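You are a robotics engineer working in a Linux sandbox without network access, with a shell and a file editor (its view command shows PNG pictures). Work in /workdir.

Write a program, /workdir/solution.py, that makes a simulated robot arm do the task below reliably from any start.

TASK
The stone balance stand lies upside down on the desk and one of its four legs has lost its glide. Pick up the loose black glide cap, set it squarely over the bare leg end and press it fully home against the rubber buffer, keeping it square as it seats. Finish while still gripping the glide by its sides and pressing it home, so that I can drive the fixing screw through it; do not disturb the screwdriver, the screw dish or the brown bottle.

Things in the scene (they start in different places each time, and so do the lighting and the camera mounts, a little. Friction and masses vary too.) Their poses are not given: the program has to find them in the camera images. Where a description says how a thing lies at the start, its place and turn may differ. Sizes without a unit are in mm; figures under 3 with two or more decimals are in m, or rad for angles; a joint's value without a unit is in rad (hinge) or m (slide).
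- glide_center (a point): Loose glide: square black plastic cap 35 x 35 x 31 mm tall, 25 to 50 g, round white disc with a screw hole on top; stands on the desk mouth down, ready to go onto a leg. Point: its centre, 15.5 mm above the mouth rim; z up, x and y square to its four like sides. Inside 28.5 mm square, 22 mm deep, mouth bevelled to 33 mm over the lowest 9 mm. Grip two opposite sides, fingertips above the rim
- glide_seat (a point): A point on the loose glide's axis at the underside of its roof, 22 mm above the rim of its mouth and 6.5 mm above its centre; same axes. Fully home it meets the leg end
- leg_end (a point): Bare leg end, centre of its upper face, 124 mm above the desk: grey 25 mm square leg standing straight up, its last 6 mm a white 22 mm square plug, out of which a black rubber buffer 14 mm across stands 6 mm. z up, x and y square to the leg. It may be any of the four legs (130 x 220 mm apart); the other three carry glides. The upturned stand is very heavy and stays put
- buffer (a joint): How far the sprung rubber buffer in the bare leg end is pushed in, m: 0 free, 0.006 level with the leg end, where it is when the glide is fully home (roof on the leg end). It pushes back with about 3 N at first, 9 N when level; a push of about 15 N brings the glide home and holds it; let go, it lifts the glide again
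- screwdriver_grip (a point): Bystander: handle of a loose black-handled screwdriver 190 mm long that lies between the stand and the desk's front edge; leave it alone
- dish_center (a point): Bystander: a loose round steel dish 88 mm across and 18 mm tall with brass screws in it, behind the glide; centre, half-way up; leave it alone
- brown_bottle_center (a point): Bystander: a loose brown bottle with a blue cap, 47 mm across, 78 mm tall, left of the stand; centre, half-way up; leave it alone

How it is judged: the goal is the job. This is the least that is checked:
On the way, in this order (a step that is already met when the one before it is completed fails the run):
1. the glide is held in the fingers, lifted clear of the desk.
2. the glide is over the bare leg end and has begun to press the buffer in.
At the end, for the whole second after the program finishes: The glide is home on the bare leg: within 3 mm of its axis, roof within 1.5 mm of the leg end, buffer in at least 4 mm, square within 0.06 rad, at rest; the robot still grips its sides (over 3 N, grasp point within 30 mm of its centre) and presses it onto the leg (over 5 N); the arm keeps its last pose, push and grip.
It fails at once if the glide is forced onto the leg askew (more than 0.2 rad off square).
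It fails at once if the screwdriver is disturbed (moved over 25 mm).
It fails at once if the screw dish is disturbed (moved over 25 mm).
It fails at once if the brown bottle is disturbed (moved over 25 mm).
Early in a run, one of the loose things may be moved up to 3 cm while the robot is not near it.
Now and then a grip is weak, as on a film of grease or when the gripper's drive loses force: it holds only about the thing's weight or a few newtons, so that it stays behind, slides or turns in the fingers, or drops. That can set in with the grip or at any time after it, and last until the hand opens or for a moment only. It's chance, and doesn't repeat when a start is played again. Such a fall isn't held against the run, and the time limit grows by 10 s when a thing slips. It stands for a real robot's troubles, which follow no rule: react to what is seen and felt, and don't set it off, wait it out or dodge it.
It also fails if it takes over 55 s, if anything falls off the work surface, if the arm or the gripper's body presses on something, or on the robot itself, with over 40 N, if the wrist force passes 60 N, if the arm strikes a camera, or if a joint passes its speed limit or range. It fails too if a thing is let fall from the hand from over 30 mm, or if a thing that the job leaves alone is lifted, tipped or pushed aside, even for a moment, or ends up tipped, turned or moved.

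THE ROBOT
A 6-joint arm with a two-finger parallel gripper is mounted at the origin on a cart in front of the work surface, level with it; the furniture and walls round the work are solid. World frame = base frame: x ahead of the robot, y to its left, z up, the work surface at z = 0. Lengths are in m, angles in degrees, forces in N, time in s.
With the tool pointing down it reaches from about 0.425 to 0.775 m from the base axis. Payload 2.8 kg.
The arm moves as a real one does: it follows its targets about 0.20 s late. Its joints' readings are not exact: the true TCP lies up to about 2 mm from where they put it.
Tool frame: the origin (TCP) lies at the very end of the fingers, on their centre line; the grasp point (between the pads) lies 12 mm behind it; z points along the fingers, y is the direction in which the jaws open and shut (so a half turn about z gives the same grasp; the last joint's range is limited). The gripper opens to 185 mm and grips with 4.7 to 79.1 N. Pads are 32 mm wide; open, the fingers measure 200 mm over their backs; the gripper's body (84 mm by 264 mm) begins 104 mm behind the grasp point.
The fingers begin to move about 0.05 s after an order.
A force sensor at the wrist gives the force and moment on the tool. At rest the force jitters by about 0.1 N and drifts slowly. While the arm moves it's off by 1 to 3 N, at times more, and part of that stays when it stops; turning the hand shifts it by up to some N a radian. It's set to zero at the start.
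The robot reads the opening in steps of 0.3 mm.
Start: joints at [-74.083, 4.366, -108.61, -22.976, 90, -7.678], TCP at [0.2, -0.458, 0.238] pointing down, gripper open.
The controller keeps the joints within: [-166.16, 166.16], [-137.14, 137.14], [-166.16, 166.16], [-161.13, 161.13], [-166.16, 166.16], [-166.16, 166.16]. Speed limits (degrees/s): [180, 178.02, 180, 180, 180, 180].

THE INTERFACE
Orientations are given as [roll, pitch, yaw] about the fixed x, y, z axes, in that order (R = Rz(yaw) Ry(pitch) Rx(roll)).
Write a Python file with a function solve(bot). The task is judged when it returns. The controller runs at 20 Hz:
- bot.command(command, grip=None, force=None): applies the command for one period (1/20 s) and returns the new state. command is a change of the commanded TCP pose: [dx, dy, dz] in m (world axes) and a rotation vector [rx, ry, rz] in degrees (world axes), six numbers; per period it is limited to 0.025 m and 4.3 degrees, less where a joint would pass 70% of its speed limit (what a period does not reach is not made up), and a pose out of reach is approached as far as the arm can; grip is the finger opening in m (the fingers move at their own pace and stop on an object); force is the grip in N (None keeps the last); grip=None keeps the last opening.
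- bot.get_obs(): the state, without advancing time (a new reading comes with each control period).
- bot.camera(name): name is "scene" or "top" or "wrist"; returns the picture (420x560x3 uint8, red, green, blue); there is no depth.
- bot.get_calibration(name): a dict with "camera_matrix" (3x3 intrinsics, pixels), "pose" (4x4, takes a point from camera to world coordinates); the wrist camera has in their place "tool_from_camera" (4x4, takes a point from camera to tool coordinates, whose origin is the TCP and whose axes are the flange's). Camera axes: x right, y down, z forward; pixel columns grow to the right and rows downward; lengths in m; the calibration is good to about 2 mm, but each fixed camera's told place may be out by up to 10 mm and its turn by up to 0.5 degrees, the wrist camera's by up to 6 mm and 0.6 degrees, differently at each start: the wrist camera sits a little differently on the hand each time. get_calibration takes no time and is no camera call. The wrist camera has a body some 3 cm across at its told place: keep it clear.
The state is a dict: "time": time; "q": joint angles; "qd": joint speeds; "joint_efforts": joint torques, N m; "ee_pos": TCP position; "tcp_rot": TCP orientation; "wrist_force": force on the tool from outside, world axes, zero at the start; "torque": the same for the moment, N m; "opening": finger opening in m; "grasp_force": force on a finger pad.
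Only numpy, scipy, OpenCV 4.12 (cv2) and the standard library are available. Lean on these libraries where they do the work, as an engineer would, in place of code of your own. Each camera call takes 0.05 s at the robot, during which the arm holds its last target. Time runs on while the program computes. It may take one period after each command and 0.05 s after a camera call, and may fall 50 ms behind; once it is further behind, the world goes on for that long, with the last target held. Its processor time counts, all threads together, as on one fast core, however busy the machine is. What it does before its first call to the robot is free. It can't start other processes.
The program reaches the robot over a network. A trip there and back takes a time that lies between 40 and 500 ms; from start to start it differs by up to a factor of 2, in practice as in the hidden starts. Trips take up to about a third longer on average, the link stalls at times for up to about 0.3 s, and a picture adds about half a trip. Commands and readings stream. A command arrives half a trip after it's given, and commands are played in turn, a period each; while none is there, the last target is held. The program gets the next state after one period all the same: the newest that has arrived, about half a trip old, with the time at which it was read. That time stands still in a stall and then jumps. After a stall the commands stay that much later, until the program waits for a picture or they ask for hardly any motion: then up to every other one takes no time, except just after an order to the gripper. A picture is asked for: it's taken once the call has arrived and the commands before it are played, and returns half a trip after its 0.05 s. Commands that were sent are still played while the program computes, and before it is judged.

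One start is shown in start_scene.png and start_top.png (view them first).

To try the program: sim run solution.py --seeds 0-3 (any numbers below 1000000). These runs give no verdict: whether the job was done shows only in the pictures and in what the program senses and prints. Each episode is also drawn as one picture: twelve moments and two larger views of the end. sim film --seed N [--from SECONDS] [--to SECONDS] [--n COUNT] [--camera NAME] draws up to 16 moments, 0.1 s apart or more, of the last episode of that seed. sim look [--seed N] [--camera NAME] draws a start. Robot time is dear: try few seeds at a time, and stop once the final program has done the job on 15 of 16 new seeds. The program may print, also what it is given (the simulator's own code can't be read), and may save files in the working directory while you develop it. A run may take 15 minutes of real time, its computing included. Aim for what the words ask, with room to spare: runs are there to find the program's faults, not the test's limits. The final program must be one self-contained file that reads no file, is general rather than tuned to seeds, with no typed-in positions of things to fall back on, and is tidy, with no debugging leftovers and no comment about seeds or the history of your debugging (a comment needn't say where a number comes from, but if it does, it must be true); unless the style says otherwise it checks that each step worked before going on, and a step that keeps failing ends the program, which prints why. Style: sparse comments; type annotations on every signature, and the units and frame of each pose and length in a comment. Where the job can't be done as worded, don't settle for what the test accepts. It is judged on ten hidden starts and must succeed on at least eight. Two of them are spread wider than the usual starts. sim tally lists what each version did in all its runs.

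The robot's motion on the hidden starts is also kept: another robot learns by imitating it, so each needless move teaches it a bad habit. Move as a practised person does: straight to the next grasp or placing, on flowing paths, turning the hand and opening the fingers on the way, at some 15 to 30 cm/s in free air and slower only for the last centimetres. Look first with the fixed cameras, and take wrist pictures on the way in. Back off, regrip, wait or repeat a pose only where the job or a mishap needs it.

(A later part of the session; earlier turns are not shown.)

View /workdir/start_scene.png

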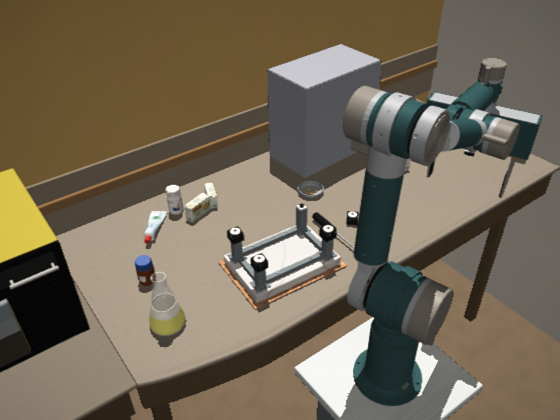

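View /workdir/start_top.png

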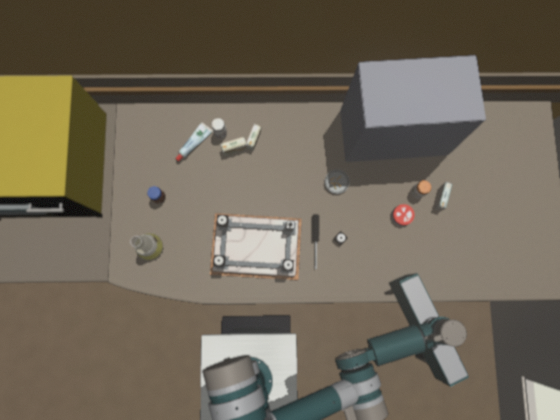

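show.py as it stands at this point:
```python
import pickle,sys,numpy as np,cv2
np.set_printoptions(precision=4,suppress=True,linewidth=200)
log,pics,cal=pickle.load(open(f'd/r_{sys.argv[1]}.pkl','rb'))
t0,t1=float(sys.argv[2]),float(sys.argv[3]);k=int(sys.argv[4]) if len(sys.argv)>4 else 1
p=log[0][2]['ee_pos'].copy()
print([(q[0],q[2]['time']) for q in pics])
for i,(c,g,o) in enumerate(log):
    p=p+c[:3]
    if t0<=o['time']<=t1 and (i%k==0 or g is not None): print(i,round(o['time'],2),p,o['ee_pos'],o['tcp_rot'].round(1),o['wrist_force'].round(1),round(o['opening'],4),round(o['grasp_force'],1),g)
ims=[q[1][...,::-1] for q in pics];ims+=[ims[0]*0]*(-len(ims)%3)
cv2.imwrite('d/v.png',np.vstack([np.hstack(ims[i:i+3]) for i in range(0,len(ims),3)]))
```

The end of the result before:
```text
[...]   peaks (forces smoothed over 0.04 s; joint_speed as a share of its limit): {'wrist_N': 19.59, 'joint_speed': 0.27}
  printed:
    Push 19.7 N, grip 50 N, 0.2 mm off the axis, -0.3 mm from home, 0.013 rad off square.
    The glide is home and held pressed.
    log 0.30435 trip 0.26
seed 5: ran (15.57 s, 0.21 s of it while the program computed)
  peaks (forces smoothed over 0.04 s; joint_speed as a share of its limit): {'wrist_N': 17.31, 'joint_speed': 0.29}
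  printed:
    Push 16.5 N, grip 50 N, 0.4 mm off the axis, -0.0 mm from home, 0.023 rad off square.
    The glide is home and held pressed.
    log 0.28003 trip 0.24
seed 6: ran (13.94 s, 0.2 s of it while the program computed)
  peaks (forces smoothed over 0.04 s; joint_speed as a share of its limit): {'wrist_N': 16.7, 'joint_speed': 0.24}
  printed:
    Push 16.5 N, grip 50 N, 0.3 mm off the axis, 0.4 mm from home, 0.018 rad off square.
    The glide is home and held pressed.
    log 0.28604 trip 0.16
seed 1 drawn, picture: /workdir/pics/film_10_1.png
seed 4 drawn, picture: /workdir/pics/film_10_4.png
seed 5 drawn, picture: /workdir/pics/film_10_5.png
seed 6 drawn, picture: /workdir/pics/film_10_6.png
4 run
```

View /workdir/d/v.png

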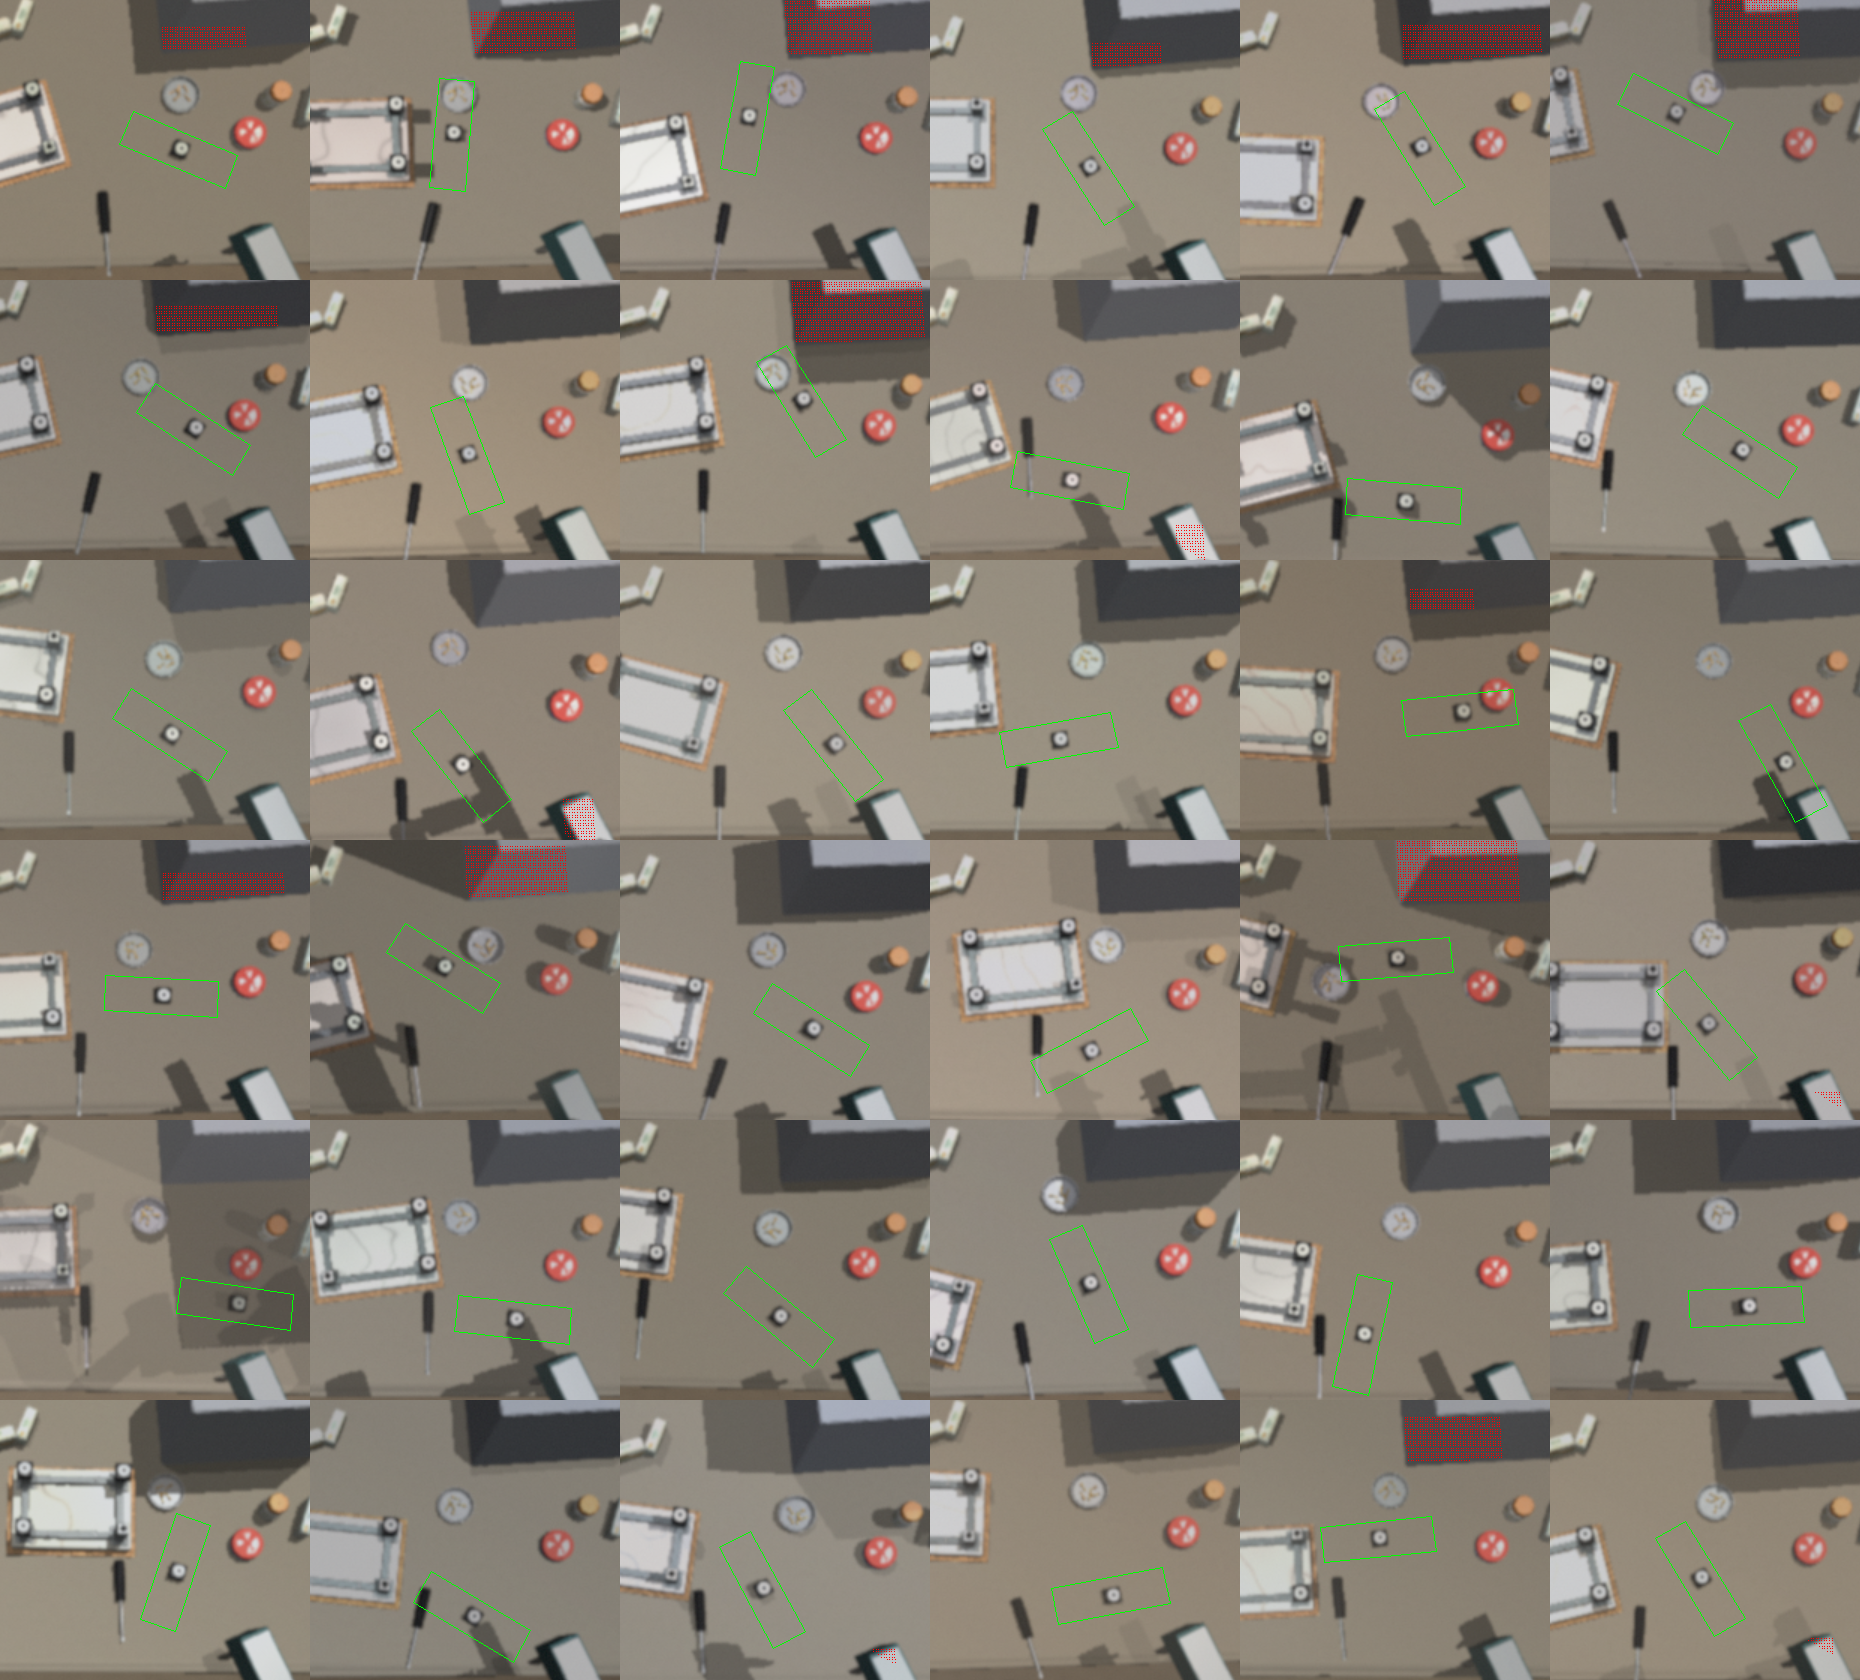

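```bash
cd /workdir; python3 show.py 0.30435 7.5 18 2;  python3 show.py 0.28003 9 18 2
```

View /workdir/pics/film_10_5.png

```text
[('wrist', 0.2833), ('top', 0.6667), ('wrist', 3.5167), ('wrist', 7.9583), ('wrist', 13.0)]
126 7.57 [ 0.5908 -0.0699  0.1629] [ 0.5901 -0.0722  0.1637] [180.    0.1  -1.8] [ 2.7 -0.9 -0.2] 0.0349 50.0 None
128 8.11 [ 0.5923 -0.07    0.1629] [ 0.5909 -0.0705  0.1637] [179.9   0.1  -1.7] [ 2.7 -1.  -0.5] 0.0349 50.0 None
130 8.21 [ 0.5978 -0.0702  0.1629] [ 0.591  -0.0704  0.1637] [179.9   0.1  -1.7] [ 2.7 -1.  -0.6] 0.0349 50.0 None
132 8.31 [ 0.6082 -0.0708  0.1626] [ 0.591  -0.0704  0.1637] [179.9   0.1  -1.7] [ 2.8 -1.  -0.5] 0.0349 50.0 None
134 8.4 [ 0.6232 -0.0715  0.1609] [ 0.5912 -0.0704  0.1637] [179.9   0.1  -1.7] [ 2.3 -0.9 -0.6] 0.0349 50.0 None
136 8.51 [ 0.6383 -0.0723  0.1559] [ 0.5934 -0.0704  0.1637] [179.9   0.1  -1.7] [ 1.5 -0.9 -0.7] 0.0349 50.0 None
138 8.6 [ 0.6453 -0.0726  0.1468] [ 0.5984 -0.0707  0.1638] [179.9   0.1  -1.7] [ 1.5 -1.3 -0.8] 0.0349 50.0 None
140 8.7 [ 0.6454 -0.0726  0.1396] [ 0.6081 -0.0713  0.1635] [179.9   0.1  -1.7] [ 2.1 -0.9 -0.3] 0.0349 50.0 None
142 8.8 [ 0.6454 -0.0726  0.1352] [ 0.6214 -0.0722  0.1618] [179.9  -0.   -1.7] [ 3.1 -0.9  0.2] 0.0349 50.0 None
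144 8.91 [ 0.6454 -0.0726  0.1312] [ 0.6352 -0.073   0.1567] [179.8  -0.1  -1.7] [ 4.1 -0.7  0.7] 0.0349 50.0 None
146 9.01 [ 0.6454 -0.0726  0.1272] [ 0.6403 -0.073   0.1475] [179.9   0.3  -1.7] [ 3.1 -1.3 -0.9] 0.0349 50.0 None
148 9.1 [ 0.6454 -0.0726  0.1232] [ 0.6426 -0.073   0.1412] [179.9   0.3  -1.7] [ 2.9 -1.2 -0.5] 0.0349 50.0 None
150 9.21 [ 0.6454 -0.0726  0.1192] [ 0.646  -0.0736  0.1385] [179.9  -0.1  -1.7] [ 2.8 -0.9  0.1] 0.0349 50.0 None
152 9.31 [ 0.6454 -0.0726  0.1153] [ 0.6473 -0.0739  0.1354] [179.8  -0.2  -1.7] [ 2.8 -1.   0.3] 0.0349 50.0 None
154 9.4 [ 0.6454 -0.0726  0.1119] [ 0.6466 -0.0736  0.1307] [179.8  -0.1  -1.7] [ 2.4 -0.9 -0.4] 0.0349 50.0 None
156 9.51 [ 0.6454 -0.0726  0.1109] [ 0.646  -0.0735  0.1254] [179.9  -0.   -1.7] [ 2.6 -1.3 -0.3] 0.0349 50.0 None
158 9.61 [ 0.6452 -0.0726  0.1107] [ 0.6458 -0.0735  0.1211] [179.9  -0.   -1.7] [ 2.8 -1.4 -0.5] 0.0349 50.0 None
160 9.71 [ 0.6449 -0.0726  0.1103] [ 0.6456 -0.0734  0.117 ] [179.9   0.   -1.7] [ 2.6 -1.2  0. ] 0.0349 50.0 None
162 9.81 [ 0.6447 -0.0726  0.11  ] [ 0.6457 -0.0734  0.1143] [179.9   0.   -1.7] [-0.3 -1.   4.5] 0.0349 50.0 None
164 9.91 [ 0.6446 -0.0725  0.1099] [ 0.6458 -0.0734  0.1131] [179.9  -0.   -1.7] [-1.7 -1.2  5.9] 0.0349 50.0 None
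166 10.0 [ 0.6446 -0.0725  0.1098] [ 0.6458 -0.0734  0.1127] [179.9  -0.1  -1.7] [-1.3 -1.3  6.2] 0.0349 50.0 None
168 10.1 [ 0.6445 -0.0725  0.1097] [ 0.6458 -0.0734  0.1125] [179.8  -0.1  -1.7] [-0.5 -1.2  6.3] 0.0349 50.0 None
170 10.21 [ 0.6442 -0.0725  0.1094] [ 0.6458 -0.0734  0.1124] [179.8  -0.2  -1.7] [ 0.2 -1.3  6.6] 0.0349 50.0 None
172 10.31 [ 0.644  -0.0725  0.1091] [ 0.6458 -0.0734  0.1123] [179.8  -0.2  -1.7] [ 0.5 -1.5  6.6] 0.0349 50.0 None
174 10.41 [ 0.6437 -0.0724  0.1088] [ 0.6458 -0.0734  0.1122] [179.8  -0.2  -1.7] [ 0.4 -1.5  6.5] 0.0349 50.0 None
176 10.51 [ 0.6436 -0.0724  0.1086] [ 0.6458 -0.0734  0.1121] [179.8  -0.2  -1.7] [ 1.1 -1.6  6.7] 0.0349 50.0 None
178 10.61 [ 0.6435 -0.0724  0.1085] [ 0.6458 -0.0734  0.112 ] [179.8  -0.2  -1.7] [ 2.2 -1.7  6.9] 0.0349 50.0 None
180 10.71 [ 0.6434 -0.0724  0.1084] [ 0.6458 -0.0734  0.1119] [179.8  -0.3  -1.7] [ 3.1 -1.9  6.9] 0.0349 50.0 None
182 10.81 [ 0.6432 -0.0724  0.1081] [ 0.6458 -0.0734  0.1119] [179.8  -0.3  -1.7] [ 3.8 -2.2  6.9] 0.0349 50.0 None
184 10.91 [ 0.643  -0.0724  0.1079] [ 0.6457 -0.0734  0.1118] [179.8  -0.3  -1.7] [ 4.3 -2.1  7.1] 0.0349 50.0 None
186 11.01 [ 0.6428 -0.0723  0.1076] [ 0.6457 -0.0734  0.1118] [179.8  -0.3  -1.7] [ 4.7 -2.1  7.1] 0.0349 50.0 None
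188 11.11 [ 0.6426 -0.0723  0.1074] [ 0.6458 -0.0734  0.1117] [179.8  -0.4  -1.7] [ 5.3 -2.4  7.1] 0.0349 50.0 None
190 11.21 [ 0.6425 -0.0723  0.1073] [ 0.6457 -0.0734  0.1116] [179.8  -0.4  -1.7] [ 6.  -2.5  7.2] 0.0349 50.0 None
192 11.3 [ 0.6424 -0.0723  0.1071] [ 0.6457 -0.0734  0.1115] [179.8  -0.4  -1.7] [ 6.6 -2.6  7.3] 0.0349 50.0 None
194 11.41 [ 0.6422 -0.0723  0.1069] [ 0.6457 -0.0734  0.1114] [179.8  -0.4  -1.7] [ 7.4 -2.6  7.5] 0.0349 50.0 None
196 11.5 [ 0.6421 -0.0723  0.1067] [ 0.6455 -0.0733  0.1113] [179.8  -0.4  -1.7] [ 6.7 -2.2  7.5] 0.0349 50.0 None
198 11.6 [ 0.6419 -0.0722  0.1065] [ 0.6455 -0.0733  0.1112] [179.8  -0.5  -1.7] [ 7.7 -2.5  7.7] 0.0349 50.0 None
200 11.71 [ 0.6417 -0.0722  0.1063] [ 0.6454 -0.0733  0.111 ] [179.8  -0.5  -1.7] [ 7.7 -2.7  8. ] 0.0349 50.0 None
202 11.81 [ 0.6416 -0.0722  0.1061] [ 0.6453 -0.0733  0.1109] [179.8  -0.5  -1.7] [ 8.1 -2.7  8.1] 0.0349 50.0 None
204 11.91 [ 0.6415 -0.0722  0.106 ] [ 0.6452 -0.0733  0.1106] [179.8  -0.5  -1.7] [ 8.1 -2.5  8.2] 0.0349 50.0 None
206 12.01 [ 0.6414 -0.0722  0.1058] [ 0.6451 -0.0732  0.1105] [179.8  -0.5  -1.7] [ 8.1 -2.4  8.4] 0.0349 50.0 None
208 12.11 [ 0.6412 -0.0722  0.1056] [ 0.6451 -0.0732  0.1104] [179.8  -0.5  -1.7] [ 7.6 -2.4  9.6] 0.0349 50.0 None
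210 12.2 [ 0.6411 -0.0722  0.1055] [ 0.6451 -0.0732  0.1104] [179.8  -0.5  -1.7] [ 6.6 -2.1 11.5] 0.0349 50.0 None
212 12.3 [ 0.6411 -0.0721  0.1055] [ 0.6451 -0.0732  0.1104] [179.8  -0.6  -1.7] [ 5.4 -2.  13.5] 0.0349 50.0 None
214 12.4 [ 0.6412 -0.0722  0.1056] [ 0.6451 -0.0732  0.1104] [179.8  -0.6  -1.7] [ 4.1 -1.7 15.9] 0.0349 50.0 None
216 12.51 [ 0.6413 -0.0722  0.1057] [ 0.6451 -0.0732  0.1104] [179.8  -0.6  -1.7] [ 2.8 -1.5 18.2] 0.0349 50.0 None
218 12.6 [ 0.6413 -0.0722  0.1058] [ 0.6452 -0.0732  0.1104] [179.8  -0.6  -1.7] [ 1.9 -1.3 19.3] 0.0349 50.0 None
[('wrist', 0.2583), ('top', 0.625), ('wrist', 3.5083), ('wrist', 7.9417), ('wrist', 14.0083)]
148 9.04 [ 0.5358 -0.1067  0.1241] [ 0.5352 -0.1072  0.1429] [180.   -0.1  -2.8] [-1.4 -1.4 -0.7] 0.0349 50.0 None
150 9.14 [ 0.5358 -0.1067  0.1201] [ 0.5376 -0.1078  0.1396] [179.9  -0.3  -2.8] [-1.  -1.9  0.4] 0.0349 50.0 None
152 9.24 [ 0.5358 -0.1067  0.1161] [ 0.5372 -0.1076  0.1347] [179.9  -0.3  -2.8] [-1.6 -1.8  0.1] 0.0349 50.0 None
154 9.34 [ 0.5358 -0.1067  0.1127] [ 0.5366 -0.1074  0.1298] [179.9  -0.2  -2.8] [-1.  -1.3 -0.2] 0.0349 50.0 None
156 9.44 [ 0.5358 -0.1067  0.1116] [ 0.5364 -0.1073  0.1254] [180.   -0.1  -2.8] [-1.5 -1.6 -0.2] 0.0349 50.0 None
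158 9.54 [ 0.5356 -0.1066  0.1113] [ 0.5362 -0.1072  0.1211] [180.   -0.1  -2.8] [-1.3 -1.9 -0.6] 0.0349 50.0 None
160 9.64 [ 0.5353 -0.1066  0.1109] [ 0.536  -0.1072  0.1171] [180.   -0.1  -2.8] [-1.5 -1.8  0.6] 0.0349 50.0 None
162 9.74 [ 0.5351 -0.1065  0.1106] [ 0.5361 -0.1072  0.1145] [180.   -0.1  -2.8] [-4.2 -1.2  5. ] 0.0349 50.0 None
164 9.84 [ 0.535  -0.1065  0.1105] [ 0.5361 -0.1072  0.1134] [180.   -0.1  -2.8] [-5.7 -0.7  6.2] 0.0349 50.0 None
166 9.94 [ 0.535  -0.1065  0.1105] [ 0.5361 -0.1072  0.1129] [179.9  -0.1  -2.8] [-5.3 -0.9  6.6] 0.0349 50.0 None
168 10.04 [ 0.5349 -0.1065  0.1103] [ 0.5361 -0.1072  0.1127] [179.9  -0.2  -2.8] [-4.8 -1.   7. ] 0.0349 50.0 None
170 10.14 [ 0.5347 -0.1064  0.1101] [ 0.5361 -0.1072  0.1126] [179.9  -0.2  -2.8] [-4.1 -1.2  6.8] 0.0349 50.0 None
172 10.24 [ 0.5344 -0.1064  0.1098] [ 0.5361 -0.1072  0.1125] [179.9  -0.2  -2.8] [-4.  -1.2  7. ] 0.0349 50.0 None
174 10.34 [ 0.5342 -0.1063  0.1095] [ 0.5361 -0.1072  0.1125] [179.9  -0.2  -2.8] [-3.7 -1.3  7.2] 0.0349 50.0 None
176 10.44 [ 0.5341 -0.1063  0.1093] [ 0.5361 -0.1072  0.1124] [179.9  -0.3  -2.8] [-3.2 -1.4  7.1] 0.0349 50.0 None
178 10.54 [ 0.534  -0.1063  0.1092] [ 0.5361 -0.1072  0.1123] [179.9  -0.3  -2.8] [-2.4 -1.6  7.3] 0.0349 50.0 None
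180 10.64 [ 0.5339 -0.1063  0.1091] [ 0.5361 -0.1072  0.1122] [179.9  -0.3  -2.8] [-1.7 -1.9  7.2] 0.0349 50.0 None
182 10.74 [ 0.5337 -0.1062  0.1088] [ 0.5361 -0.1072  0.1122] [179.9  -0.4  -2.8] [-1.1 -2.1  7.3] 0.0349 50.0 None
184 10.84 [ 0.5335 -0.1062  0.1086] [ 0.5361 -0.1072  0.1121] [179.9  -0.4  -2.8] [-0.7 -2.3  7.5] 0.0349 50.0 None
186 10.94 [ 0.5333 -0.1062  0.1083] [ 0.5361 -0.1072  0.1121] [179.9  -0.4  -2.8] [-0.3 -2.5  7.4] 0.0349 50.0 None
188 11.03 [ 0.5332 -0.1061  0.1081] [ 0.5361 -0.1072  0.1121] [179.9  -0.4  -2.8] [-0.1 -2.4  7.7] 0.0349 50.0 None
190 11.14 [ 0.533  -0.1061  0.108 ] [ 0.5361 -0.1072  0.112 ] [179.9  -0.5  -2.8] [ 0.9 -2.6  7.6] 0.0349 50.0 None
192 11.24 [ 0.5329 -0.1061  0.1079] [ 0.5361 -0.1072  0.1119] [179.9  -0.5  -2.8] [ 1.6 -2.8  7.6] 0.0349 50.0 None
194 11.34 [ 0.5328 -0.1061  0.1077] [ 0.5361 -0.1072  0.1119] [179.8  -0.5  -2.8] [ 2.1 -3.1  7.7] 0.0349 50.0 None
196 11.44 [ 0.5326 -0.106   0.1074] [ 0.5361 -0.1072  0.1118] [179.8  -0.5  -2.8] [ 2.6 -3.2  7.7] 0.0349 50.0 None
198 11.54 [ 0.5324 -0.106   0.1072] [ 0.536  -0.1072  0.1117] [179.8  -0.5  -2.8] [ 2.8 -3.4  7.8] 0.0349 50.0 None
200 11.64 [ 0.5323 -0.106   0.107 ] [ 0.5361 -0.1072  0.1117] [179.8  -0.6  -2.8] [ 3.3 -3.4  8. ] 0.0349 50.0 None
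202 11.73 [ 0.5322 -0.1059  0.1069] [ 0.536  -0.1072  0.1116] [179.8  -0.6  -2.8] [ 4.  -3.6  8.1] 0.0349 50.0 None
204 11.83 [ 0.532  -0.1059  0.1067] [ 0.536  -0.1072  0.1116] [179.8  -0.6  -2.8] [ 4.3 -3.7  8. ] 0.0349 50.0 None
206 11.94 [ 0.5319 -0.1059  0.1065] [ 0.536  -0.1072  0.1114] [179.8  -0.6  -2.8] [ 3.4 -3.4  8.3] 0.0349 50.0 None
208 12.04 [ 0.5318 -0.1059  0.1064] [ 0.5358 -0.1071  0.1113] [179.8  -0.6  -2.8] [ 4.6 -3.7  8.4] 0.0349 50.0 None
210 12.14 [ 0.5316 -0.1058  0.1062] [ 0.5359 -0.1071  0.1112] [179.8  -0.7  -2.8] [ 4.4 -3.7  9.2] 0.0349 50.0 None
212 12.24 [ 0.5315 -0.1058  0.106 ] [ 0.5359 -0.1071  0.1112] [179.8  -0.7  -2.8] [ 4.4 -3.8  9.9] 0.0349 50.0 None
214 12.34 [ 0.5314 -0.1058  0.1059] [ 0.5359 -0.1071  0.1113] [179.8  -0.7  -2.8] [ 4.4 -3.8 10.5] 0.0349 50.0 None
216 12.44 [ 0.5313 -0.1058  0.1058] [ 0.5359 -0.1071  0.1112] [179.8  -0.7  -2.8] [ 4.2 -3.7 11.4] 0.0349 50.0 None
218 12.54 [ 0.5313 -0.1058  0.1058] [ 0.5359 -0.1071  0.1112] [179.8  -0.8  -2.8] [ 4.2 -3.7 12. ] 0.0349 50.0 None
220 12.63 [ 0.5312 -0.1057  0.1057] [ 0.5359 -0.1071  0.1112] [179.8  -0.8  -2.8] [ 4.1 -3.7 12.6] 0.0349 50.0 None
222 12.74 [ 0.5311 -0.1057  0.1056] [ 0.5359 -0.1071  0.1113] [179.8  -0.8  -2.8] [ 3.9 -3.5 13.1] 0.0349 50.0 None
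224 12.83 [ 0.5311 -0.1057  0.1055] [ 0.5359 -0.1071  0.1112] [179.8  -0.8  -2.8] [ 4.  -3.7 13.4] 0.0349 50.0 None
226 12.93 [ 0.531  -0.1057  0.1054] [ 0.5359 -0.1071  0.1112] [179.8  -0.8  -2.8] [ 3.9 -3.7 13.8] 0.0349 50.0 None
228 13.04 [ 0.531  -0.1057  0.1054] [ 0.5359 -0.1071  0.1112] [179.8  -0.8  -2.8] [ 3.8 -3.5 14.2] 0.0349 50.0 None
230 13.14 [ 0.5309 -0.1057  0.1053] [ 0.5359 -0.1071  0.1112] [179.8  -0.9  -2.8] [ 3.9 -3.7 14.6] 0.0349 50.0 None
232 13.24 [ 0.5309 -0.1057  0.1053] [ 0.5359 -0.1071  0.1112] [179.7  -0.9  -2.8] [ 3.7 -3.6 14.9] 0.0349 50.0 None
234 13.34 [ 0.5309 -0.1057  0.1052] [ 0.5359 -0.1071  0.1112] [179.7  -0.9  -2.8] [ 3.8 -3.7 15.2] 0.0349 50.0 None
236 13.44 [ 0.5308 -0.1057  0.1052] [ 0.5359 -0.1071  0.1112] [179.7  -0.9  -2.8] [ 3.7 -3.8 15.4] 0.0349 50.0 None
238 13.54 [ 0.5308 -0.1057  0.1051] [ 0.5359 -0.1071  0.1112] [179.7  -0.9  -2.8] [ 3.6 -3.6 15.5] 0.0349 50.0 None
240 13.63 [ 0.5308 -0.1057  0.1051] [ 0.5359 -0.1071  0.1112] [179.7  -0.9  -2.8] [ 3.5 -3.7 15.6] 0.0349 50.0 None
```

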